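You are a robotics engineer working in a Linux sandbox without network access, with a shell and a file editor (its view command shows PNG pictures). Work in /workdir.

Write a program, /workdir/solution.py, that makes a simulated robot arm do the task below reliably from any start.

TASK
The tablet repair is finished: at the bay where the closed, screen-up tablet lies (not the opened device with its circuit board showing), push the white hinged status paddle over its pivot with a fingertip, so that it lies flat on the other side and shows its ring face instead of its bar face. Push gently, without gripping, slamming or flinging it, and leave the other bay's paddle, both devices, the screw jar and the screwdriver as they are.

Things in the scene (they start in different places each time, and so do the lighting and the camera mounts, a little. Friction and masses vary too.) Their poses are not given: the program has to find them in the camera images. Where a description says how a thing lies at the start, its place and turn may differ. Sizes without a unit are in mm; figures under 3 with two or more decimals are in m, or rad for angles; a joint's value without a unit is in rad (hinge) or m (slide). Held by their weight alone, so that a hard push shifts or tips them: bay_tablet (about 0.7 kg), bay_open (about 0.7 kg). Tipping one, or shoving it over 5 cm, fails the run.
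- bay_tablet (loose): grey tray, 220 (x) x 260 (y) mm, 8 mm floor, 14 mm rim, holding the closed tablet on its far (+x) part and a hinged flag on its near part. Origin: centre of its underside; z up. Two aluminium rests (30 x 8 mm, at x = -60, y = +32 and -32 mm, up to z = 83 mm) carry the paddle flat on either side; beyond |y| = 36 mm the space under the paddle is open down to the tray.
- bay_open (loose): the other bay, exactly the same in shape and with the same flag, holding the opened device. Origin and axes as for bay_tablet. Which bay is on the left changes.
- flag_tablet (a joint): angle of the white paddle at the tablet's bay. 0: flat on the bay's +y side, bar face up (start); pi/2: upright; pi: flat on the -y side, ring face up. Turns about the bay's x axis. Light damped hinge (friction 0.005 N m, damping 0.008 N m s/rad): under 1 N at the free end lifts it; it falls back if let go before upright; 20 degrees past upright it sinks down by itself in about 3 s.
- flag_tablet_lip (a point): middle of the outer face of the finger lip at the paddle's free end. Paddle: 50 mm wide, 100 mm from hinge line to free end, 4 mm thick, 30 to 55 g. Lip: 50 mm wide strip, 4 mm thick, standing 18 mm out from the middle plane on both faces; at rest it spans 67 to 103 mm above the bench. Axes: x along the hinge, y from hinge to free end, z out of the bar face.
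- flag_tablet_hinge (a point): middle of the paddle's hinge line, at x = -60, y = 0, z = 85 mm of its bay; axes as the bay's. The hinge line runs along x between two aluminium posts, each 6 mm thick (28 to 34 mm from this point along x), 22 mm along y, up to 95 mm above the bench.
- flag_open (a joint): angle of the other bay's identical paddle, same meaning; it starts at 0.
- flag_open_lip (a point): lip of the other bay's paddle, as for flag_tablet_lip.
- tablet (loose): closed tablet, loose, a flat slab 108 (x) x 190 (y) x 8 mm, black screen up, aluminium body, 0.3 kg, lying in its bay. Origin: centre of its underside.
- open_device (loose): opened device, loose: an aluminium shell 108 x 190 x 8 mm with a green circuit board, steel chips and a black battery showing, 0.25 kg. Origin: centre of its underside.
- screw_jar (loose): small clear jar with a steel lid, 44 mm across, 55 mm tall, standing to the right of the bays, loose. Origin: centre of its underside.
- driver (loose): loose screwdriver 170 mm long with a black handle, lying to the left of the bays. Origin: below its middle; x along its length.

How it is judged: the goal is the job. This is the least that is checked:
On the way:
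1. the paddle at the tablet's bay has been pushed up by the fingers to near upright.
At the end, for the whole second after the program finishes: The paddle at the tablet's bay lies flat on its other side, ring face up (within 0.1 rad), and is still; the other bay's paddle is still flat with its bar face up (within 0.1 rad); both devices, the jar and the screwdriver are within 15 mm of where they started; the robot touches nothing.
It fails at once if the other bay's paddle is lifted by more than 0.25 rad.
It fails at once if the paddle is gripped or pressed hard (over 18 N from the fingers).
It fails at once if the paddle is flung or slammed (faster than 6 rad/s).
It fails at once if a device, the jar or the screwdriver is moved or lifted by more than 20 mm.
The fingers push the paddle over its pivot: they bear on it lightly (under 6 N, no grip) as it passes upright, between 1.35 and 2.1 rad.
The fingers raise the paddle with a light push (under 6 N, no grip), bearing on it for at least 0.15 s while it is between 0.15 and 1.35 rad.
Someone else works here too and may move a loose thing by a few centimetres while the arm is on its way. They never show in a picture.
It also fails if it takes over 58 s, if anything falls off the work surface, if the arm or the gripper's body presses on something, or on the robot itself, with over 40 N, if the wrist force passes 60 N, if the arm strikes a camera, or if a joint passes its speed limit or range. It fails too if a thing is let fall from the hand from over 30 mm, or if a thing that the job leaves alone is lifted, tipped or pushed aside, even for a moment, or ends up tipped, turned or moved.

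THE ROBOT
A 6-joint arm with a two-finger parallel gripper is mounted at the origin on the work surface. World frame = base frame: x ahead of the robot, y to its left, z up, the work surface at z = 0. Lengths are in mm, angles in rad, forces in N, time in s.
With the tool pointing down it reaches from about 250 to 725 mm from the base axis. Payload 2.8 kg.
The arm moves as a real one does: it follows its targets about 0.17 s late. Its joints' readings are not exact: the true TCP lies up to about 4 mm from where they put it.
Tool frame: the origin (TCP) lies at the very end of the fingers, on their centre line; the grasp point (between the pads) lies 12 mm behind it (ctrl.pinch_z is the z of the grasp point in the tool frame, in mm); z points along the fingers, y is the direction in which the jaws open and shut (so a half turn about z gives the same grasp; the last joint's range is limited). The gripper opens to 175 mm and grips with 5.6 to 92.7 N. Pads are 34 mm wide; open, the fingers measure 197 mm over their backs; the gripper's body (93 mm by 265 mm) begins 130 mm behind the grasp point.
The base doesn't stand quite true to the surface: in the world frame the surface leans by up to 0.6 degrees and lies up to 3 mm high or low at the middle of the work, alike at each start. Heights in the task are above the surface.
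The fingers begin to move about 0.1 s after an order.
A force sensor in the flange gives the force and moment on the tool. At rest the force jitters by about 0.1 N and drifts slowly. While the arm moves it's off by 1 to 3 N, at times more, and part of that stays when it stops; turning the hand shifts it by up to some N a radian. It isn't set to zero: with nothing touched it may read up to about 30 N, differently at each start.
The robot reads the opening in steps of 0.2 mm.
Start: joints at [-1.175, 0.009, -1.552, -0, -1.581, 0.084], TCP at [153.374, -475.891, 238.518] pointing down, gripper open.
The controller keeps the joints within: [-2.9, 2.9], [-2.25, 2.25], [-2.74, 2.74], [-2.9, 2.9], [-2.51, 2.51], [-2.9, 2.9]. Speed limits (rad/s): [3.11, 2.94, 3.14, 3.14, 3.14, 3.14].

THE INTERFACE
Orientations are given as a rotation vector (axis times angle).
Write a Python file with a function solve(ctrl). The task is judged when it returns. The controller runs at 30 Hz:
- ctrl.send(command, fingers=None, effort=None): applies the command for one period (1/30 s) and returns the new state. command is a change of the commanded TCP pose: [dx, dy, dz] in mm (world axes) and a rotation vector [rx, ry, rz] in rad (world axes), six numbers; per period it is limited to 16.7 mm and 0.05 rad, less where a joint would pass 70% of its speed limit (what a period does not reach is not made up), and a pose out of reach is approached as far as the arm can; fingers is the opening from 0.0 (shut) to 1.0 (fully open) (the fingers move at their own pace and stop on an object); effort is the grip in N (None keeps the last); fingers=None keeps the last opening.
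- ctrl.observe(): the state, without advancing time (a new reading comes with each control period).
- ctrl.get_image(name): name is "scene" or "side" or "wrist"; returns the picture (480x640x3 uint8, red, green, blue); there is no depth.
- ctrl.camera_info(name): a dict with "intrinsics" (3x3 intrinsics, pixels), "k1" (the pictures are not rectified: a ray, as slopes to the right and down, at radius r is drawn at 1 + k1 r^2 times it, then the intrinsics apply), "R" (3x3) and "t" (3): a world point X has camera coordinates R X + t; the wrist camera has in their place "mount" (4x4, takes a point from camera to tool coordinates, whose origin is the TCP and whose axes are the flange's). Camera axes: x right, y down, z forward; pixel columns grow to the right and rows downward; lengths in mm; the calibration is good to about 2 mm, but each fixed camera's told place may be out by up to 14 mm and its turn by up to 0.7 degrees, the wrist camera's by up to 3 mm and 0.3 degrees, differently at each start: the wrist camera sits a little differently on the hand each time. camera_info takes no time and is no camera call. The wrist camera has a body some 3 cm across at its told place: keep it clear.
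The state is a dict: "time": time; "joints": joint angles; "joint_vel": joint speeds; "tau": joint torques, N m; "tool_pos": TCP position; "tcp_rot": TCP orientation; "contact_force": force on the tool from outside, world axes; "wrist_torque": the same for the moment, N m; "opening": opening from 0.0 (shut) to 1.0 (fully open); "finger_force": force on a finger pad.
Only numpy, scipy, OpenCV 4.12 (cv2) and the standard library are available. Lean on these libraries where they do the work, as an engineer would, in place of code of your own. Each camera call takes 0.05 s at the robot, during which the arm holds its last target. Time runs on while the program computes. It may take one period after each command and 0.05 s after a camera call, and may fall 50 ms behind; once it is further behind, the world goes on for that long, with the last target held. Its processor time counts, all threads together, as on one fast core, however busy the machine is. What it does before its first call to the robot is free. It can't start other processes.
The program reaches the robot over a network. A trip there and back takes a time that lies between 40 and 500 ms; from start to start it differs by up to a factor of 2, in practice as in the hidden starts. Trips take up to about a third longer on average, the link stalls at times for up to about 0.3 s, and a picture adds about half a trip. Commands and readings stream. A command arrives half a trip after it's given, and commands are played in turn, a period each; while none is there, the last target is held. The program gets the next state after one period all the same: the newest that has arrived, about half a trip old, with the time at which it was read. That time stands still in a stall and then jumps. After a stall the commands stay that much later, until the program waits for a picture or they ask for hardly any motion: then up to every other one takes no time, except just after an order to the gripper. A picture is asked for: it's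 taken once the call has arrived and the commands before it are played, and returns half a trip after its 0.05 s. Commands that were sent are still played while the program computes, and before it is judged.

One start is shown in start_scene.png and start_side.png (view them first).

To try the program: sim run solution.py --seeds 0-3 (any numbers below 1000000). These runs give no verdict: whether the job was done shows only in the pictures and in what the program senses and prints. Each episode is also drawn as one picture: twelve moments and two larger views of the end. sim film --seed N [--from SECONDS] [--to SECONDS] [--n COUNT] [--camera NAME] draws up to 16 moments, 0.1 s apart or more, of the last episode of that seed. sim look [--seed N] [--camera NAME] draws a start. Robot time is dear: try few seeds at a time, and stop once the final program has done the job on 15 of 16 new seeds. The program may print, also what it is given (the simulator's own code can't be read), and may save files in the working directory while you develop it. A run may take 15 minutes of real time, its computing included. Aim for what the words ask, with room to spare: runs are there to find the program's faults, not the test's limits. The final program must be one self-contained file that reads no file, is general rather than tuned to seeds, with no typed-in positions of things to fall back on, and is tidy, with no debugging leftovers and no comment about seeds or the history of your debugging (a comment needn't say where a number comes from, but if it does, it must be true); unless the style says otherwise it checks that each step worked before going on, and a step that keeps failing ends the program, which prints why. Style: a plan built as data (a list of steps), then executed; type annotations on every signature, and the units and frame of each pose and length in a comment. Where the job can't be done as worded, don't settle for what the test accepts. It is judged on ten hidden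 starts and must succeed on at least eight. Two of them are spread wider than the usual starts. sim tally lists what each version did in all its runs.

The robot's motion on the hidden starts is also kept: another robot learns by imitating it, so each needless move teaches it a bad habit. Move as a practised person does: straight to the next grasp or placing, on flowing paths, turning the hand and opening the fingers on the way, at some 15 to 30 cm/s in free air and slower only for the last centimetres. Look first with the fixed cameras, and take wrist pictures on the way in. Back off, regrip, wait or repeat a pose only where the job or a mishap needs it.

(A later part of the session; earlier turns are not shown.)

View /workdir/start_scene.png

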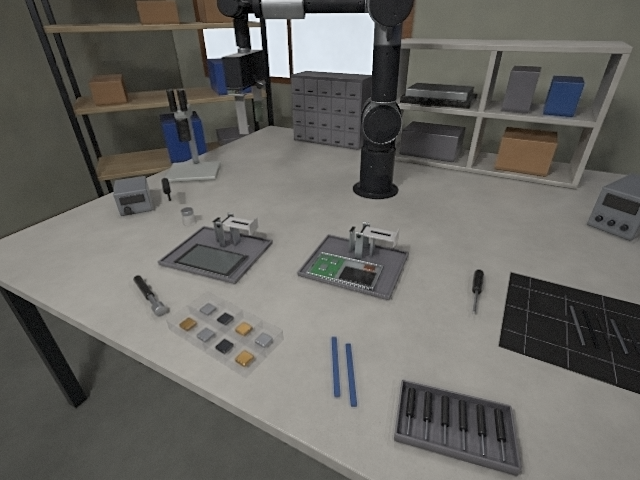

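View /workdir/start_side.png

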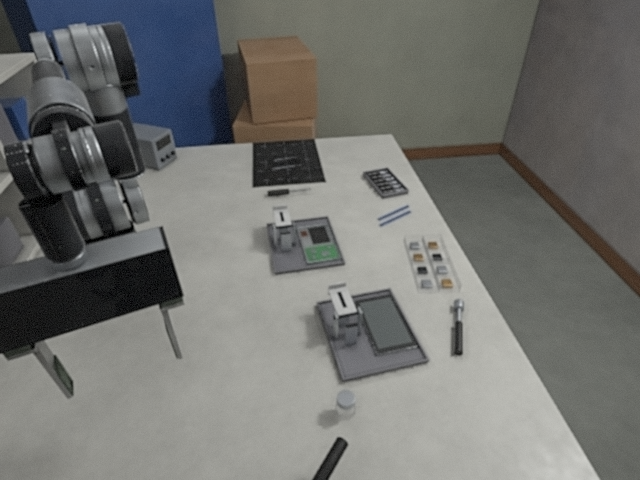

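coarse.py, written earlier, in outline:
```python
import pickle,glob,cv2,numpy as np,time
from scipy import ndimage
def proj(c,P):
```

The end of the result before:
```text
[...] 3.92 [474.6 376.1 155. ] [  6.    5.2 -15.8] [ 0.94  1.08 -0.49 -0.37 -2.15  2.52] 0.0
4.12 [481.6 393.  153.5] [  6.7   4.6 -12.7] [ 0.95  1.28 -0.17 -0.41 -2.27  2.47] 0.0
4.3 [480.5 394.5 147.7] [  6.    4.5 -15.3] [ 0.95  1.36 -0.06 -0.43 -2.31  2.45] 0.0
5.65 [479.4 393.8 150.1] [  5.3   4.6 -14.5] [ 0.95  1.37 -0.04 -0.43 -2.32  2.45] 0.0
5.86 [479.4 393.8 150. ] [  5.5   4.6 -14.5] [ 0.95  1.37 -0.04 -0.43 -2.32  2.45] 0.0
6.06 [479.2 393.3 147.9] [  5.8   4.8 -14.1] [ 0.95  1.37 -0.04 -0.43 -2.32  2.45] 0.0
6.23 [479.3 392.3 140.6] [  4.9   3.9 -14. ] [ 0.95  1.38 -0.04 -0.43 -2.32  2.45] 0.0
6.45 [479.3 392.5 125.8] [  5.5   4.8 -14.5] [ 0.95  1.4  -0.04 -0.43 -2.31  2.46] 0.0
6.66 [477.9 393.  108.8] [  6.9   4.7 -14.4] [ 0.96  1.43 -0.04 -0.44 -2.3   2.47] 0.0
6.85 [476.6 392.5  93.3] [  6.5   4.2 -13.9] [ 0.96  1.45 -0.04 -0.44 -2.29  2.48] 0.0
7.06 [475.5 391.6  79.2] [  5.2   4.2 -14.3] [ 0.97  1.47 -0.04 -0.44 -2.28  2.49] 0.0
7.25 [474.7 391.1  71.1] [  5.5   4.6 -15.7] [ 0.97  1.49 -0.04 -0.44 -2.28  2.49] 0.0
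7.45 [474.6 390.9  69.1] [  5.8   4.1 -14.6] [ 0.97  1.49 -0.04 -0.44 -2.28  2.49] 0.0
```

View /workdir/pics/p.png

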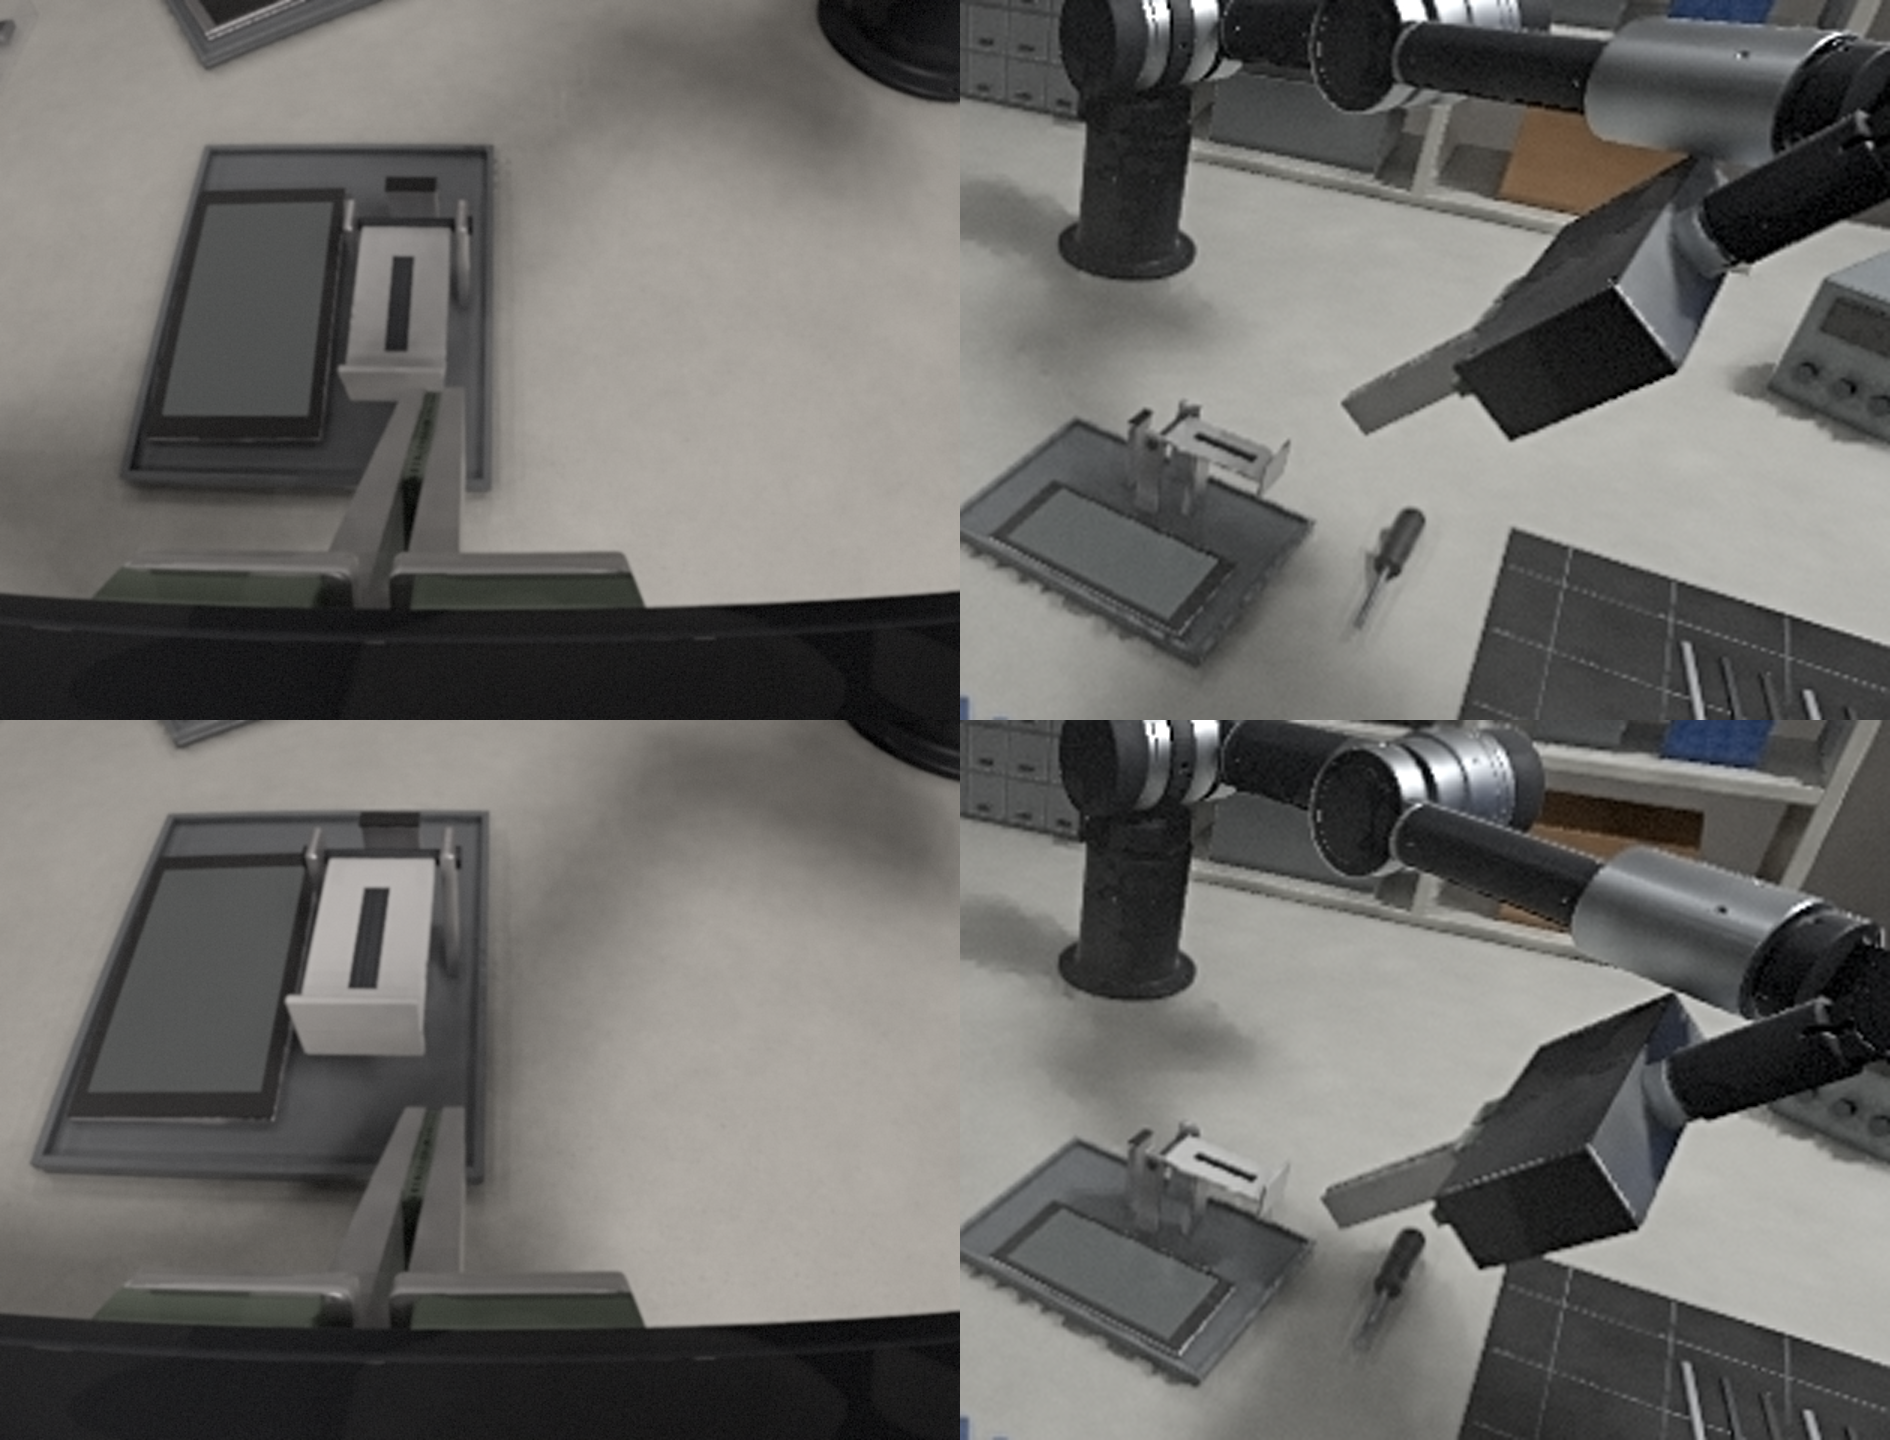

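```bash
cd /workdir; cat > kin.py <<'E'
import pickle,numpy as np
from scipy.spatial.transform import Rotation as Ro
from scipy.optimize import least_squares
import itertools
l,P=pickle.load(open('data/probe.pkl','rb'))
Q=np.array([s['joints'] for s in l]);X=np.array([s['tool_pos'] for s in l]);R=Ro.from_rotvec([s['tcp_rot'] for s in l])
best=[]
for sg in itertools.product([1,-1],repeat=6):
    r=Ro.identity(len(Q));fr=[]
    for a,s,q in zip('zyyzyz',sg,Q.T): r=r*Ro.from_euler(a,(s*q)[:,None]);fr.append(r.as_matrix())
    e=r.inv()*R; best.append(((e*e.mean().inv()).magnitude().max(),sg,e.mean().as_rotvec(),fr))
best.sort(key=lambda b:b[0]);print(best[0][:3],best[1][:3]);fr=best[0][3]
cols={'z0':np.tile([0,0,1.],(len(Q),1)),'x1':fr[0][:,:,0],'y1':fr[0][:,:,1],'z2':fr[1][:,:,2],'x2':fr[1][:,:,0],'z3':fr[2][:,:,2],'x3':fr[2][:,:,0],'y4':fr[3][:,:,1],'x5':fr[4][:,:,0],'z5':fr[4][:,:,2]}
for keys in (list(cols),['z0','z2','z3','z5']):
  A=np.stack([cols[k].ravel() for k in keys],1);c=np.linalg.lstsq(A,X.ravel(),rcond=None)[0];print(dict(zip(keys,c.round(1))),np.abs(A@c-X.ravel()).max())
E
python3 kin.py; python3 -c "
import pickle,cv2,numpy as np
l,P=pickle.load(open('data/probe.pkl','rb'))
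from coarse import proj
from scipy.spatial.transform import Rotation as Ro
T=[]
for d in (P[1],pickle.load(open(sorted(__import__('glob').glob('data/g_*'))[0],'rb'))):
  c=dict(d['wrist_info']);M=np.linalg.inv(c['mount']);c['R']=M[:3,:3];c['t']=M[:3,3]
  im=cv2.resize(d['wrist'],None,fx=3,fy=3,interpolation=2);o=d['state']['opening']*87.5
  for x in(-17,17):
   for y in(-11-o,-o,o,11+o):
    for z in (0,-24,-60,-100,-142):
     u=(proj(c,np.array([x,y,z],float))+.5)*3-.5; cv2.circle(im,tuple(u.round().astype(int).tolist()),2,(255,0,0) if x>0 else (0,0,255),-1)
  T.append(im[700:1300])
cv2.imwrite('pics/p.png',np.vstack(T)[...,::-1])
"
```

View /workdir/pics/p.png

```text
(np.float64(1.3494762796874666e-15), (1, 1, -1, 1, -1, 1), array([4.32049095e-17, 6.97573700e-16, 3.14159265e+00])) (np.float64(0.48689821380725634), (1, -1, 1, -1, -1, -1), array([ 3.12959834e+00, -1.47290394e-03, -3.15080786e-03]))
{'z0': np.float64(289.0), 'x1': np.float64(-0.0), 'y1': np.float64(8.7), 'z2': np.float64(351.4), 'x2': np.float64(0.0), 'z3': np.float64(495.3), 'x3': np.float64(-0.0), 'y4': np.float64(-50.4), 'x5': np.float64(-0.0), 'z5': np.float64(406.9)} 9.663381206337363e-13
{'z0': np.float64(372.2), 'z2': np.float64(387.8), 'z3': np.float64(516.3), 'z5': np.float64(513.6)} 46.73903520069072
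```

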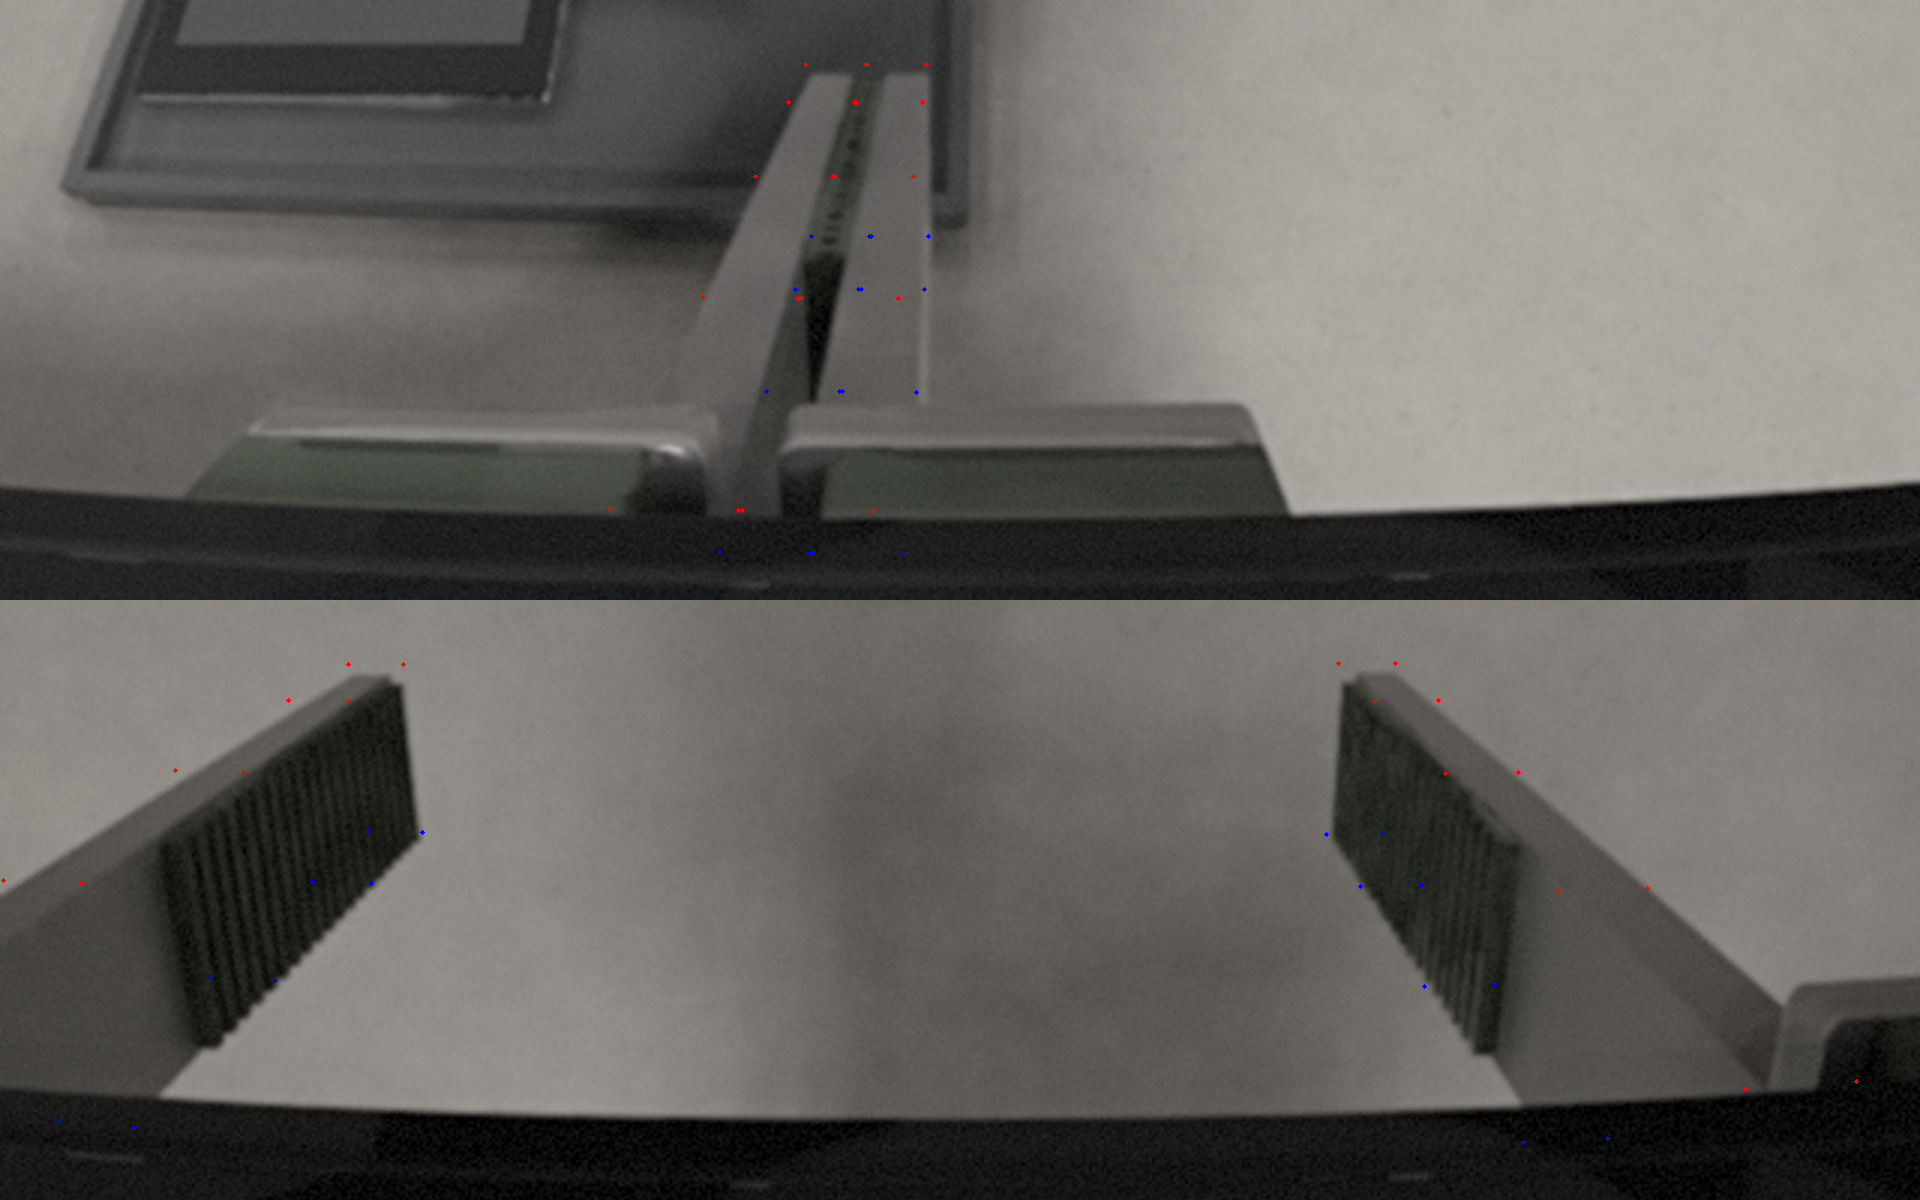

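```bash
cd /workdir; cat > solution.py <<'E'
"""Turn over the status paddle at the bay that holds the closed tablet.

The fixed cameras find both trays and tell them apart by the green circuit board.
A wrist picture on the way in locates the paddle exactly. The shut fingers, held
at a slant, slip under its lip and carry it round the hinge until it sinks by itself.

Units: mm, rad, s, N; px in pictures.
Frames:
  world   the robot's base: x ahead, y left, z up
  bay     centre of the tray's underside: x along the hinge, z up
  paddle  middle of the hinge line: y to the free end, z out of the bar face
  tool    the TCP: z along the fingers, x toward the wrist camera
  camera  x right, y down, z forward
"""
from __future__ import annotations

from dataclasses import dataclass
from typing import Any, Callable

import cv2
import numpy as np
from scipy import ndimage
from scipy.interpolate import BPoly, PchipInterpolator, interp1d
from scipy.optimize import least_squares
from scipy.spatial.transform import Rotation, Slerp

Array = np.ndarray

# The bay (mm, bay frame).
TRAY_HALF = np.array([110.0, 130.0])
RIM_HEIGHT = 14.0
HINGE = np.array([-60.0, 0.0, 85.0])
TRAY_SIDES = np.array([[1, 0], [0, 1], [-1, 0], [0, -1]])  # outward unit normals

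# The paddle (mm, paddle frame) and its two resting angles (rad).
PADDLE_HALF_WIDTH = 25.0
PADDLE_LENGTH = 100.0
PADDLE_THICKNESS = 4.0
LIP_HEIGHT = 18.0
BAR_UP, RING_UP = 0.0, np.pi

# The hand (mm, tool frame).
FINGER_HALF = np.array([17.0, 11.0])  # cross-section of the shut fingers
WRIST_CENTRE = np.array([0.0, 0.0, -407.0])
HAND_OUTLINE = np.array([  # what the shut hand hides from the wrist camera, with a margin
    [22, -16, 0], [22, 16, 0], [22, 19, -100], [25, 90, -100], [-30, 90, -140],
    [-30, -60, -140], [25, -60, -100], [22, -19, -100]], float)

# The arm.
SHOULDER = np.array([0.0, 0.0, 289.0])  # mm, world frame
EASY_REACH = 780.0  # mm from shoulder to wrist centre; the straight arm spans 847
PERIOD = 1 / 30  # s
SETTLE_TIME = 0.27  # s for the arm to catch up with its target
RAMP_TIME = 0.4  # s to gather or lose speed
TURN_SPEED = 0.8  # rad/s of the hand

# The push.
SLANT = np.radians(45)  # rad of the fingers from vertical, seen along the hinge
SWINGS = np.radians(np.arange(0, 66, 5))  # rad the hand may swing round toward the base
VIEWPOINT = np.array([-60.0, 140.0, 150.0])  # TCP for the wrist picture (mm, bay frame)
RUN_IN = np.array([0.0, 38.0, 21.0])  # the tuck comes in from this offset (mm, bay frame)
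STROKE = np.array([
    # paddle angle (rad), hand's turn about the hinge axis (rad),
    # fingertip past the lip's edge (mm), stand-off along the bay's y (mm)
    [-0.07, 0.00, 19.0, 4.0],
    [0.10, 0.00, 19.0, 1.0],
    [0.50, 0.08, 15.0, 0.0],
    [2.05, 0.75, 14.0, 0.0],
    [2.45, SLANT, -40.0, 0.0]])

# Vision.
CELL = 5.0  # mm per cell of a top view
YAW_STEP = np.radians(4)  # rad between the tray headings tried
WORK_CENTRE = np.array([560.0, 0.0])  # middle of the searched bench area (mm, world frame)
WORK_HALF = np.array([380.0, 580.0])  # its half size (mm, world frame)
CAMERA_SLACK = 30.0  # mm by which a fixed camera may misplace a tray
MIN_OUTLINE = 0.35  # least outline score (0 to 1) of a tray
MIN_BOARD_AREA = 1200.0  # mm^2 of green that make a circuit board
MIN_SUPPORT = 0.55  # least share of a part's outline that must show as edges
SHIFTED = 30.0  # mm: a bay this far from where it was seen gets a second look

ATTEMPTS = 3


class StepFailed(Exception):
    """A step did not have the effect it should."""


# ---------------------------------------------------------------- geometry

@dataclass(frozen=True)
class Pose:
    """One frame in another, or a path of such poses; pos in mm in the outer frame."""
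    rot: Rotation
    pos: Array

    def apply(self, points: Array) -> Array:
        return self.rot.apply(points) + self.pos

    def inverse(self) -> Pose:
        return Pose(self.rot.inv(), -self.rot.inv().apply(self.pos))

    def __matmul__(self, inner: Pose) -> Pose:
        return Pose(self.rot * inner.rot, self.apply(inner.pos))

    def __getitem__(self, index: int | slice) -> Pose:
        return Pose(self.rot[index], self.pos[index])


def turn(axis: str, angle: float | Array) -> Rotation:
    """Rotation about a coordinate axis by one angle or several (rad)."""
    return Rotation.from_rotvec(np.multiply.outer(angle, np.eye(3)["xyz".index(axis)]))


def tool_pose(state: dict[str, Any]) -> Pose:
    """The measured tool pose (mm, world frame)."""
    return Pose(Rotation.from_rotvec(np.array(state["tcp_rot"])), np.array(state["tool_pos"]))


# ---------------------------------------------------------------- finding the trays

@dataclass(frozen=True)
class Picture:
    rgb: Array
    intrinsics: Array  # px
    k1: float
    camera: Pose  # mm, world frame
    tool: Pose  # mm, world frame

    def project(self, points: Array) -> Array:
        """Pixels (column, row) of points (mm, world frame)."""
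        rays = self.camera.inverse().apply(points)
        slopes = rays[:, :2] / rays[:, 2:]
        slopes *= 1 + self.k1 * np.minimum((slopes ** 2).sum(1, keepdims=True), 1.5)
        return slopes @ self.intrinsics[:2, :2].T + self.intrinsics[:2, 2]

    def top_view(self, grid: Array) -> Array:
        """The colours seen at a grid of bench points (mm, world frame)."""
        pixels = self.project(grid.reshape(-1, 3)).reshape(*grid.shape[:2], 2)
        return cv2.remap(self.rgb, pixels.astype(np.float32), None, cv2.INTER_LINEAR,
                         borderMode=cv2.BORDER_REPLICATE)


def log_grey(rgb: Array) -> Array:
    """Brightness on a scale where contrast hardly depends on the lighting."""
    return np.log(cv2.cvtColor(rgb, cv2.COLOR_RGB2GRAY).astype(np.float32) + 10)


def bench_grid(centre: Array, half: Array) -> Array:
    """Points at half the rim's height over a rectangle (mm, world frame)."""
    xs, ys = (np.arange(c - h, c + h, CELL) for c, h in zip(centre, half))
    return np.stack(np.broadcast_arrays(xs[:, None], ys, RIM_HEIGHT / 2), axis=-1)


def outline_scores(top: Array, yaws: Array) -> Array:
    """How well (up to 1) a dark tray fits a top view, by heading (rad) and centre cell."""
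    slopes = np.array([ndimage.gaussian_filter(log_grey(top), 1.1, order=order)
                       for order in ((1, 0), (0, 1))])
    slopes /= np.hypot(*slopes) + 0.03
    normals = np.repeat(TRAY_SIDES, 60, axis=0)
    along = np.tile(np.linspace(-1, 1, 60), 4)[:, None]
    outline = (normals + along * normals[:, ::-1]) * (TRAY_HALF + CELL / 2)  # mm, bay frame
    radius = int(np.hypot(*TRAY_HALF) / CELL) + 2  # cells
    scores = []
    for heading in turn("z", yaws).as_matrix()[:, :2, :2]:
        kernel = np.zeros((2 * radius + 1, 2 * radius + 1, 2), np.float32)
        cells = np.rint(outline @ heading.T / CELL).astype(int) + radius
        np.add.at(kernel, tuple(cells.T), normals @ heading.T / len(normals))
        scores.append(sum(cv2.filter2D(slopes[i], -1, kernel[..., i],
                                       borderType=cv2.BORDER_CONSTANT) for i in range(2)))
    return np.array(scores)


def best_tray(scores: Array, grid: Array, yaws: Array) -> Pose:
    """The bay pose (mm, world frame) with the highest outline score."""
    k, i, j = np.unravel_index(scores.argmax(), scores.shape)
    return Pose(turn("z", yaws[k]), grid[i, j] * [1, 1, 0])


def green_area(top: Array, grid: Array, bay: Pose) -> float:
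    """Area (mm^2) of circuit-board green inside a bay (mm, world frame)."""
    red, green, blue = top.reshape(-1, 3).T.astype(float)
    inside = (np.abs(bay.inverse().apply(grid.reshape(-1, 3))[:, :2]) < TRAY_HALF).all(1)
    return float((inside & (green > 1.2 * np.maximum(red, blue) + 5)).sum() * CELL ** 2)


def find_tablet_bay(pictures: list[Picture]) -> Pose:
    """Rough pose (mm, world frame) of the tray without the circuit board."""
    grid = bench_grid(WORK_CENTRE, WORK_HALF)
    yaws = YAW_STEP * np.arange(-15, 16)
    tops = [picture.top_view(grid) for picture in pictures]
    scores = [outline_scores(top, yaws) for top in tops]
    window = int(2 * CAMERA_SLACK / CELL) + 1  # cells
    agreed = np.mean([ndimage.maximum_filter(s, (3, window, window)) for s in scores], axis=0)
    bays, greens = [], []
    for _ in range(2):
        if agreed.max() < MIN_OUTLINE:
            raise StepFailed("the fixed cameras do not show two trays")
        away = np.linalg.norm(grid - best_tray(agreed, grid, yaws).pos, axis=-1)  # mm
        seen = [best_tray(s * (away < 2 * CAMERA_SLACK), grid, yaws) for s in scores]
        bay = Pose(Rotation.concatenate([s.rot for s in seen]).mean(),
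                   np.mean([s.pos for s in seen], axis=0))
        bays.append(bay)
        greens.append(max(green_area(top, grid, s) for top, s in zip(tops, seen)))
        agreed *= np.linalg.norm(grid - bay.pos, axis=-1) > 2 * TRAY_HALF.min()
    if max(greens) < max(MIN_BOARD_AREA, 3 * min(greens)):
        raise StepFailed("cannot tell which tray holds the circuit board")
    return bays[int(np.argmin(greens))]


# ---------------------------------------------------------------- locating the paddle

def tray_edges(eye: Array) -> Array:
    """The tray's silhouette from an eye point, as rows of (start, end, a point on the
    brighter side); all in mm, bay frame."""
    edges = []
    for normal in TRAY_SIDES:
        wall_shows = eye[:2] @ normal > TRAY_HALF @ np.abs(normal)
        xy = np.array([normal - normal[::-1], normal + normal[::-1], 1.1 * normal]) * TRAY_HALF
        edges.append(np.c_[xy, np.full(3, 0.0 if wall_shows else RIM_HEIGHT)])
    return np.array(edges)


def paddle_edges(eye: Array, angle: float) -> Array:
    """As tray_edges (mm, bay frame), for the paddle at a resting angle (rad)."""
    paddle = Pose(turn("z", angle), HINGE)  # both faces have the same shape
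    ex, ey, _ = paddle.inverse().apply(eye)
    outer, inner = PADDLE_LENGTH, PADDLE_LENGTH - PADDLE_THICKNESS  # mm: y of the lip's faces
    face, w, h = PADDLE_THICKNESS / 2, PADDLE_HALF_WIDTH, LIP_HEIGHT  # mm
    edges = [[(x, y, face), (x, y + 35, face), (0, y, face)] for x in (-w, w) for y in (15, 50)]
    if ey > outer:
        edges.append([(-w, outer, -h), (w, outer, -h), (0, inner, -h)])
        edges += [[(x, outer, -h), (x, outer, h), (0, outer, 0)]
                  for x in (-w, w) if ex / x < 1 and ey > 1.5 * outer]
    else:
        edges.append([(-w, outer, h), (w, outer, h), (0, inner, h)])
    return paddle.apply(np.array(edges, float).reshape(-1, 3)).reshape(-1, 3, 3)


def match_edges(picture: Picture, grey: Array, bay: Pose, edges: Array,
                search: float) -> tuple[Array, Array, Array, float]:
    """Look up to `search` px across each model edge for the step in brightness.

    Returns the edge points that found one (mm, bay frame), their normals in the picture,
    the steps' pixels, and the share of the unhidden points that lie on their step.
    """
    along = np.linspace(0.06, 0.94, 16)
    start, end, bright = (picture.project(bay.apply(edges[:, i])) for i in range(3))
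    normals = (end - start)[:, ::-1] * [1, -1] / np.linalg.norm(end - start, axis=1)[:, None]
    normals *= np.sign(((bright - start) * normals).sum(1))[:, None]
    normals = np.repeat(normals, len(along), axis=0)
    points = (edges[:, :1] + along[:, None] * (edges[:, 1:2] - edges[:, :1])).reshape(-1, 3)
    pixels = picture.project(bay.apply(points))
    offsets = np.arange(-search, search + 0.1, 0.25)  # px
    probes = pixels[:, None] + offsets[:, None] * normals[:, None]
    ahead, behind = (ndimage.map_coordinates(grey, (probes + side * normals[:, None]).T[::-1],
                                             order=1, cval=np.nan).T for side in (1, -1))
    unhidden = np.isfinite(ahead - behind).all(1)
    rise = np.nan_to_num(ahead - behind)
    shift = offsets[rise.argmax(1)]
    found = unhidden & (rise.max(1) > 0.07) & (np.abs(shift) < search)
    support = (found & (np.abs(shift) <= 1.5)).sum() / max(unhidden.sum(), len(along))
    return points[found], normals[found], (pixels + shift[:, None] * normals)[found], support


def fit_bay(picture: Picture, guess: Pose, angle: float) -> tuple[Pose, float]:
    """Fit the tray, with its paddle at a resting angle (rad), to a wrist picture.

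    Returns the bay's pose (mm, world frame) and the support of the part that shows less.
    """
    grey = cv2.GaussianBlur(log_grey(picture.rgb), (0, 0), 0.8)
    hand = picture.project(picture.tool.apply(HAND_OUTLINE))
    cv2.fillPoly(grey, [np.rint(hand).astype(np.int32)], np.nan)
    eye = guess.inverse().apply(picture.camera.pos)  # mm, bay frame
    parts = [tray_edges(eye), paddle_edges(eye, angle)]
    leeway = np.array([0.004, 0.004, 0.1, 10.0, 10.0, 2.0])  # rad and mm worth 1 px of misfit

    def moved(change: Array) -> Pose:
        return guess @ Pose(Rotation.from_rotvec(change[:3]), change[3:])

    def misfit(change: Array, points: Array, normals: Array, pixels: Array) -> Array:
        across = ((picture.project(moved(change).apply(points)) - pixels) * normals).sum(1)
        return np.r_[across, change / leeway]

    best = np.zeros(6)
    for search in (10.0, 6.0, 3.0):
        *matches, _ = match_edges(picture, grey, moved(best), np.concatenate(parts), search)
        if len(matches[0]) < len(best):
            return guess, 0.0
        best = least_squares(misfit, best, args=matches, loss="cauchy", f_scale=search / 4,
                             x_scale=leeway, max_nfev=10).x
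    return moved(best), min(match_edges(picture, grey, moved(best), p, 3.0)[3] for p in parts)


def locate_paddle(picture: Picture, rough: Pose) -> tuple[Pose, float]:
    """The bay's exact pose (mm, world frame) and the angle (rad) its paddle rests at."""
    grid = bench_grid(rough.pos[:2], TRAY_HALF + 140.0)
    yaws = rough.rot.as_rotvec()[2] + YAW_STEP / 2 * np.arange(-12, 13)
    guess = best_tray(outline_scores(picture.top_view(grid), yaws), grid, yaws)
    fits = {angle: fit_bay(picture, guess, angle) for angle in (BAR_UP, RING_UP)}
    angle = BAR_UP if fits[BAR_UP][1] > fits[RING_UP][1] else RING_UP
    bay, support = fits[angle]
    if support < MIN_SUPPORT:
        raise StepFailed("the wrist camera shows no tray with its paddle lying flat")
    return bay, angle


# ---------------------------------------------------------------- the robot

class Robot:
    """Takes pictures and streams smooth, guarded tool paths."""

    def __init__(self, ctrl: Any) -> None:
        self.ctrl = ctrl
        self.target = tool_pose(ctrl.observe())  # commanded tool pose (mm, world frame)
        self.trail = [self.target]  # the targets since the last picture

    def picture(self, name: str) -> Picture:
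        """Take a picture; the arm must be at rest."""
        rgb, info = self.ctrl.get_image(name), self.ctrl.camera_info(name)
        tool = tool_pose(self.ctrl.observe())
        if name == "wrist":
            mount = np.array(info["mount"])
            camera = tool @ Pose(Rotation.from_matrix(mount[:3, :3]), mount[:3, 3])
        else:
            camera = Pose(Rotation.from_matrix(np.array(info["R"])), np.array(info["t"])).inverse()
        self.target, self.trail = tool, [tool]
        return Picture(rgb, np.array(info["intrinsics"]), info["k1"], camera, tool)

    def command(self, pose: Pose) -> dict[str, Any]:
        """Send a tool pose (mm, world frame) for one period, with the fingers shut."""
        change = np.r_[pose.pos - self.target.pos, (pose.rot * self.target.rot.inv()).as_rotvec()]
        self.target = pose
        return self.ctrl.send(change, fingers=0.0, effort=10.0)

    def settle(self) -> None:
        for _ in range(round(SETTLE_TIME / PERIOD)):
            self.command(self.target)

    def follow(self, path: Pose, speed: float, max_force: float, max_stray: float) -> None:
        """Follow a tool path (mm, world frame) at a speed (mm/s). If the force changes by
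        over max_force (N) or the TCP strays by over max_stray (mm), back out and fail."""
        free_force = np.array(self.ctrl.observe()["contact_force"])
        timed = time_path(path, speed)
        bad_periods = 0
        for i in range(len(timed.pos)):
            state = self.command(timed[i])
            self.trail.append(self.target)
            force = np.linalg.norm(state["contact_force"] - free_force)
            stray = np.linalg.norm([p.pos - state["tool_pos"] for p in self.trail], axis=1).min()
            bad_periods = bad_periods + 1 if force > max_force or stray > max_stray else 0
            if bad_periods >= 3:
                for pose in reversed(self.trail):
                    self.command(pose)
                self.settle()
                raise StepFailed(f"the hand met {force:.0f} N, {stray:.0f} mm off its path")


def time_path(path: Pose, speed: float) -> Pose:
    """One pose per period along a path (mm, any frame), easing to and from a speed (mm/s)."""
    lengths = np.linalg.norm(np.diff(path.pos, axis=0), axis=1)  # mm
    turns = (path.rot[1:] * path.rot[:-1].inv()).magnitude()  # rad
    times = np.r_[0, np.cumsum(np.maximum(lengths / speed, turns / TURN_SPEED) + 1e-6)]  # s
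    pace = np.convolve(np.ones(int(times[-1] / PERIOD) + 1),
                       np.hanning(round(RAMP_TIME / PERIOD) + 2)[1:-1])
    ticks = times[-1] * np.minimum(np.cumsum(pace) / pace.sum(), 1.0)
    return Pose(Slerp(times, path.rot)(ticks), interp1d(times, path.pos, axis=0)(ticks))


# ---------------------------------------------------------------- the plan

@dataclass(frozen=True)
class Move:
    name: str
    path: Callable[[Pose], Pose]  # tool pose now -> tool path (both mm, bay frame)
    speed: float  # mm/s
    max_force: float  # N
    max_stray: float  # mm from the path


@dataclass(frozen=True)
class Look:
    name: str
    paddle_angle: float  # rad at which the paddle should be resting


def curve_to(goal: Pose, *guides: Array) -> Callable[[Pose], Pose]:
    """A Bezier path to a tool pose, drawn toward guide points (all mm, bay frame)."""
    def path(start: Pose) -> Pose:
        share = np.linspace(0, 1, 80)
        points = BPoly(np.array([start.pos, *guides, goal.pos])[:, None], [0, 1])(share)
        return Pose(Slerp([0, 1], Rotation.concatenate([start.rot, goal.rot]))(share), points)
    return path


def stroke_path(swing: float) -> Pose:
    """Tool path (mm, bay frame) that carries the lip's lower edge round the hinge on the
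    fingertip and then draws the fingertip away. swing (rad) turns the hand about the vertical."""
    angles = np.linspace(STROKE[0, 0], STROKE[-1, 0], 200)
    righting, overlap, stand_off = PchipInterpolator(STROKE[:, 0], STROKE[:, 1:])(angles).T
    pointing_down = turn("z", -np.pi / 2) * turn("x", np.pi)
    tilt = np.arctan(np.tan(SLANT) / np.cos(swing))
    rot = turn("x", righting) * turn("z", swing) * turn("x", -tilt) * pointing_down
    lip = Pose(turn("x", angles), HINGE).apply(np.array([0, PADDLE_LENGTH, -LIP_HEIGHT]))
    along = rot.apply([0, 0, 1])
    along /= np.linalg.norm(along[:, 1:], axis=1, keepdims=True)  # 1 mm seen along the hinge
    to_face = rot.apply([FINGER_HALF[0], 0, 0])
    to_edge = rot.apply([0, FINGER_HALF[1], 0]) * [0, 1, 1]  # the face stays centred on the lip
    return Pose(rot, lip + overlap[:, None] * along - to_face - to_edge
                + np.outer(stand_off, [0, 1, 0]))


def reachable_stroke(bay: Pose) -> Pose:
    """The least swung stroke (mm, bay frame) within easy reach at a bay (mm, world frame)."""
    for swing in SWINGS:
        stroke = stroke_path(swing)
        wrists = np.vstack([stroke.apply(WRIST_CENTRE),
                            Pose(stroke.rot[0], VIEWPOINT).apply(WRIST_CENTRE)])
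        if np.linalg.norm(bay.apply(wrists) - SHOULDER, axis=1).max() < EASY_REACH:
            break
    return stroke


def make_plan(bay: Pose) -> list[Move | Look]:
    """The steps of the job for a bay at a rough pose (mm, world frame)."""
    stroke = reachable_stroke(bay)
    tucked = stroke[0]  # mm, bay frame
    viewing = Pose(tucked.rot, VIEWPOINT)  # mm, bay frame
    run_in = tucked.pos + RUN_IN  # mm, bay frame

    def push_over(_start: Pose) -> Pose:
        return stroke

    return [
        Move("reach over the paddle", curve_to(viewing),
             speed=280.0, max_force=20.0, max_stray=30.0),
        Look("locate the paddle", BAR_UP),
        Move("tuck the fingertip under the lip", curve_to(tucked, (VIEWPOINT + run_in) / 2, run_in),
             speed=120.0, max_force=8.0, max_stray=8.0),
        Move("push the paddle over its pivot", push_over,
             speed=85.0, max_force=8.0, max_stray=8.0),
        Look("see that the paddle lies ring face up", RING_UP),
    ]


def survey(robot: Robot) -> Pose:
    """Rough pose (mm, world frame) of the tablet's bay, from the fixed cameras."""
    for _ in range(ATTEMPTS):
        try:
            return find_tablet_bay([robot.picture("scene"), robot.picture("side")])
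        except StepFailed as failure:
            print(f"Could not find the tablet's bay: {failure}.")
    raise StepFailed("the tablet's bay was not found")


def look(robot: Robot, bay: Pose) -> tuple[Pose, float]:
    """The bay's pose (mm, world frame) and its paddle's resting angle (rad), looking again
    only if the picture is unclear or the bay may still be on the move."""
    for _ in range(ATTEMPTS):
        robot.settle()
        expected = bay
        try:
            bay, angle = locate_paddle(robot.picture("wrist"), expected)
        except StepFailed as failure:
            reason = str(failure)
            continue
        if np.linalg.norm(bay.pos - expected.pos) < SHIFTED:
            return bay, angle
        reason = "the bay does not stay in one place"
    raise StepFailed(reason)


def execute(robot: Robot, bay: Pose) -> None:
    """Run the plan at a bay (mm, world frame) until its paddle is seen ring face up."""
    for _ in range(ATTEMPTS):
        for step in make_plan(bay):
            try:
                if isinstance(step, Move):
                    path = bay @ step.path(bay.inverse() @ robot.target)
                    robot.follow(path, step.speed, step.max_force, step.max_stray)
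                    continue
                bay, angle = look(robot, bay)
                if angle == RING_UP:
                    return
                if angle != step.paddle_angle:
                    raise StepFailed("it still lies bar face up")
            except StepFailed as failure:
                print(f"Could not {step.name}: {failure}.")
                break
    raise StepFailed(f"the paddle was not seen to turn over in {ATTEMPTS} attempts")


def solve(ctrl: Any) -> None:
    cv2.setNumThreads(1)
    robot = Robot(ctrl)
    try:
        execute(robot, survey(robot))
    except StepFailed as failure:
        print(f"Stopped: {failure}.")
    else:
        print("Done: the paddle at the tablet's bay lies ring face up.")
E
cat > off.py <<'E'
import pickle,glob,time
from solution import *
class C:
    def __init__(s,d): s.d=d
    def observe(s): return s.d['state']
    def get_image(s,n): return s.d[n]
    def camera_info(s,n): return s.d[n+'_info']
def ps(b): return f"{b.pos.round(1)} {np.degrees(b.rot.as_rotvec()).round(1)}"
def draw(p,b,a,f=2):
    im=cv2.resize(p.rgb,None,fx=f,fy=f,interpolation=2); eye=b.inverse().apply(p.camera.pos)
    for e in np.r_[tray_edges(eye),paddle_edges(eye,a)]:
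        for u in p.project(b.apply(np.linspace(e[0],e[1],8))): cv2.circle(im,tuple(np.rint((u+.5)*f-.5).astype(int).tolist()),1,(255,0,0),-1)
    cv2.polylines(im,[np.rint(p.project(p.tool.apply(HAND_OUTLINE))*f).astype('i4')],True,(0,0,255))
    return im[...,::-1]
def fk(q):
    r=np.eye(3);F=[]
    for m in Rotation.from_rotvec(np.array([[0,0,1],[0,1,0],[0,-1,0],[0,0,1],[0,-1,0],[0,0,1]])*(q+[0,0,0,0,0,np.pi])[:,None]).as_matrix(): r=r@m;F.append(r)
    return r,SHOULDER+8.7*F[0][:,1]+351.4*F[1][:,2]+495.3*F[2][:,2]-50.4*F[3][:,1]+406.9*F[4][:,2]
def ik(P,q):
    M=P.rot.as_matrix()
    def f(q): r,p=fk(q); return np.r_[(r-M).ravel()*200,p-P.pos]
    r=least_squares(f,q,method='lm',xtol=1e-4);return r.x,r.cost
if __name__=='__main__':
  B=[]
  for f in sorted(glob.glob('data/g_*')):
    r=Robot(C(pickle.load(open(f,'rb'))));t=time.process_time();b=survey(r);print(ps(b),round(time.process_time()-t,2));B.append(b)
  T=[]
  for d in pickle.load(open('data/probe.pkl','rb'))[1]:
    p=Robot(C(d)).picture('wrist');t=time.process_time();b,a=locate_paddle(p,B[0]);print(ps(b),a,time.process_time()-t,[fit_bay(p,b,x)[1] for x in(0,np.pi)]);T.append(draw(p,b,a,2.5)[:,:950])
  cv2.imwrite('pics/p.png',np.hstack(T))
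  for x,y,a in [(x,y,a) for x in(430,690) for y in(-320,-80,100,320) for a in(-35,0,40)]:
    b=Pose(turn('z',np.radians(a)),np.array([x,y,0.]));q=np.array([-1.175,0.009,-1.552,0,-1.581,0.084]);r,p=fk(q);cur=Pose(Rotation.from_matrix(r),p);Q=[];c=0
    for s in make_plan(b):
      if isinstance(s,Move):
        P=time_path(b@s.path(b.inverse()@cur),s.speed);cur=P[-1]
        for i in range(0,len(P.pos),3): q,e=ik(P[i],q);Q.append(q);c=max(c,e)
    Q=np.array(Q);st=reachable_stroke(b)[0];z=st.rot.apply([0,0,1])
    low=st.apply(np.array([[-17,11,0.],[-46,132,-142]]))[:,2]
    print(x,y,a,'swing',round(np.degrees(np.arctan2(z[0],-z[1]))),'max',abs(Q).max(0).round(2),'min35',abs(Q).min(0)[[2,4]].round(2),'v',(abs(np.diff(Q,axis=0)).max()*10).round(2),round(c),low.round())
E
python3 off.py
```

View /workdir/pics/p.png

```text
[520. 230.   0.] [ 0.  0. -8.] 0.62
[532.5 -90.    0. ] [ 0.  0. 24.] 0.56
[ 642.5 -232.5    0. ] [  0.   0. -16.] 0.45
[640. 165.   0.] [  0.   0. -16.] 0.39
[587.5 295.    0. ] [ 0.  0. -4.] 0.59
[ 447.5 -212.5    0. ] [  0.   0. -14.] 0.58
[547.5 175.    0. ] [0. 0. 4.] 0.43
[ 617.5 -162.5    0. ] [ 0.  0. -8.] 0.56
[547.5 125.    0. ] [ 0.  0. -4.] 0.55
[ 655. -170.    0.] [ 0.  0. 24.] 0.53
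[597.5 282.5   0. ] [0. 0. 2.] 0.53
[567.5 110.    0. ] [  0.   0. -14.] 0.55
[545.3 235.5  -7.9] [ 0.1  0.2 -8. ] 0.0 0.19087137299999934 [np.float64(0.9753086419753086), np.float64(0.0)]
[ 5.429e+02  2.401e+02 -1.000e-01] [ 0.5  0.9 -7.9] 0.0 0.18727926300000064 [np.float64(0.6037735849056604), np.float64(0.0)]
430 -320 -35 swing 0 max [1.17 0.56 1.99 0.56 1.76 2.48] min35 [1.49 1.4 ] v 1.83 0 [ 23. 102.]
430 -320 0 swing 0 max [1.17 0.62 2.36 0.83 1.58 2.3 ] min35 [1.55 1.2 ] v 1.92 0 [ 23. 102.]
430 -320 40 swing 0 max [1.17 4.38 4.89 0.59 2.69 0.84] min35 [1.55 1.14] v 2.01 18 [ 23. 102.]
430 -80 -35 swing 0 max [1.17 0.72 2.09 0.4  1.99 2.73] min35 [1.2  1.47] v 1.61 0 [ 23. 102.]
430 -80 0 swing 0 max [1.17 0.76 2.33 0.54 1.72 2.57] min35 [1.55 1.44] v 1.71 0 [ 23. 102.]
430 -80 40 swing 0 max [1.22 1.38 2.8  0.74 1.82 2.25] min35 [1.55 1.38] v 2.8 0 [ 23. 102.]
430 100 -35 swing 20 max [1.17 0.92 2.2  0.4  2.08 2.71] min35 [0.91 1.42] v 1.52 0 [22. 98.]
430 100 0 swing 0 max [1.17 0.83 2.32 0.41 1.89 2.66] min35 [1.42 1.48] v 1.67 0 [ 23. 102.]
430 100 40 swing 0 max [1.38 1.28 2.57 0.64 1.85 2.48] min35 [1.55 1.37] v 2.62 0 [ 23. 102.]
430 320 -35 swing 65 max [1.58 1.4  2.42 0.94 2.14 3.2 ] min35 [0.38 1.46] v 2.02 0 [15. 44.]
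430 320 0 swing 30 max [1.32 1.05 2.41 0.6  1.94 2.47] min35 [0.95 1.23] v 1.96 0 [21. 92.]
430 320 40 swing 0 max [1.45 1.22 2.48 0.57 1.87 2.48] min35 [1.53 1.44] v 2.48 0 [ 23. 102.]
690 -320 -35 swing 30 max [1.17 0.95 1.88 0.83 1.62 2.11] min35 [0.95 1.02] v 1.22 0 [21. 92.]
690 -320 0 swing 5 max [1.17 0.64 1.98 0.87 1.6  2.09] min35 [0.85 1.18] v 1.18 0 [ 23. 102.]
690 -320 40 swing 45 max [1.17 0.74 2.35 1.56 1.58 2.02] min35 [0.8  0.55] v 1.76 0 [19. 77.]
690 -80 -35 swing 45 max [1.17 1.03 2.07 0.87 1.7  2.26] min35 [0.91 0.91] v 1.29 0 [19. 77.]
690 -80 0 swing 0 max [1.17 0.8  2.05 0.67 1.72 2.26] min35 [1.13 1.39] v 1.22 0 [ 23. 102.]
690 -80 40 swing 0 max [1.17 0.64 2.31 1.05 1.63 2.07] min35 [0.91 0.91] v 1.1 0 [ 23. 102.]
690 100 -35 swing 65 max [1.17 1.17 2.24 1.17 1.69 2.88] min35 [0.89 1.09] v 1.28 0 [15. 44.]
690 100 0 swing 15 max [1.17 0.93 2.15 0.68 1.77 2.23] min35 [0.91 1.26] v 1.23 0 [ 22. 100.]
690 100 40 swing 0 max [1.17 0.73 2.3  0.89 1.61 2.16] min35 [1.   1.14] v 1.24 0 [ 23. 102.]
690 320 -35 swing 65 max [1.17 1.67 2.24 1.12 1.94 2.92] min35 [0.09 1.35] v 3.27 2053 [15. 44.]
690 320 0 swing 50 max [1.17 1.05 2.32 0.99 1.58 2.21] min35 [0.92 0.78] v 1.38 0 [18. 70.]
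690 320 40 swing 5 max [1.17 0.81 2.3  0.78 1.58 2.12] min35 [0.92 1.34] v 1.34 0 [ 23. 102.]
```

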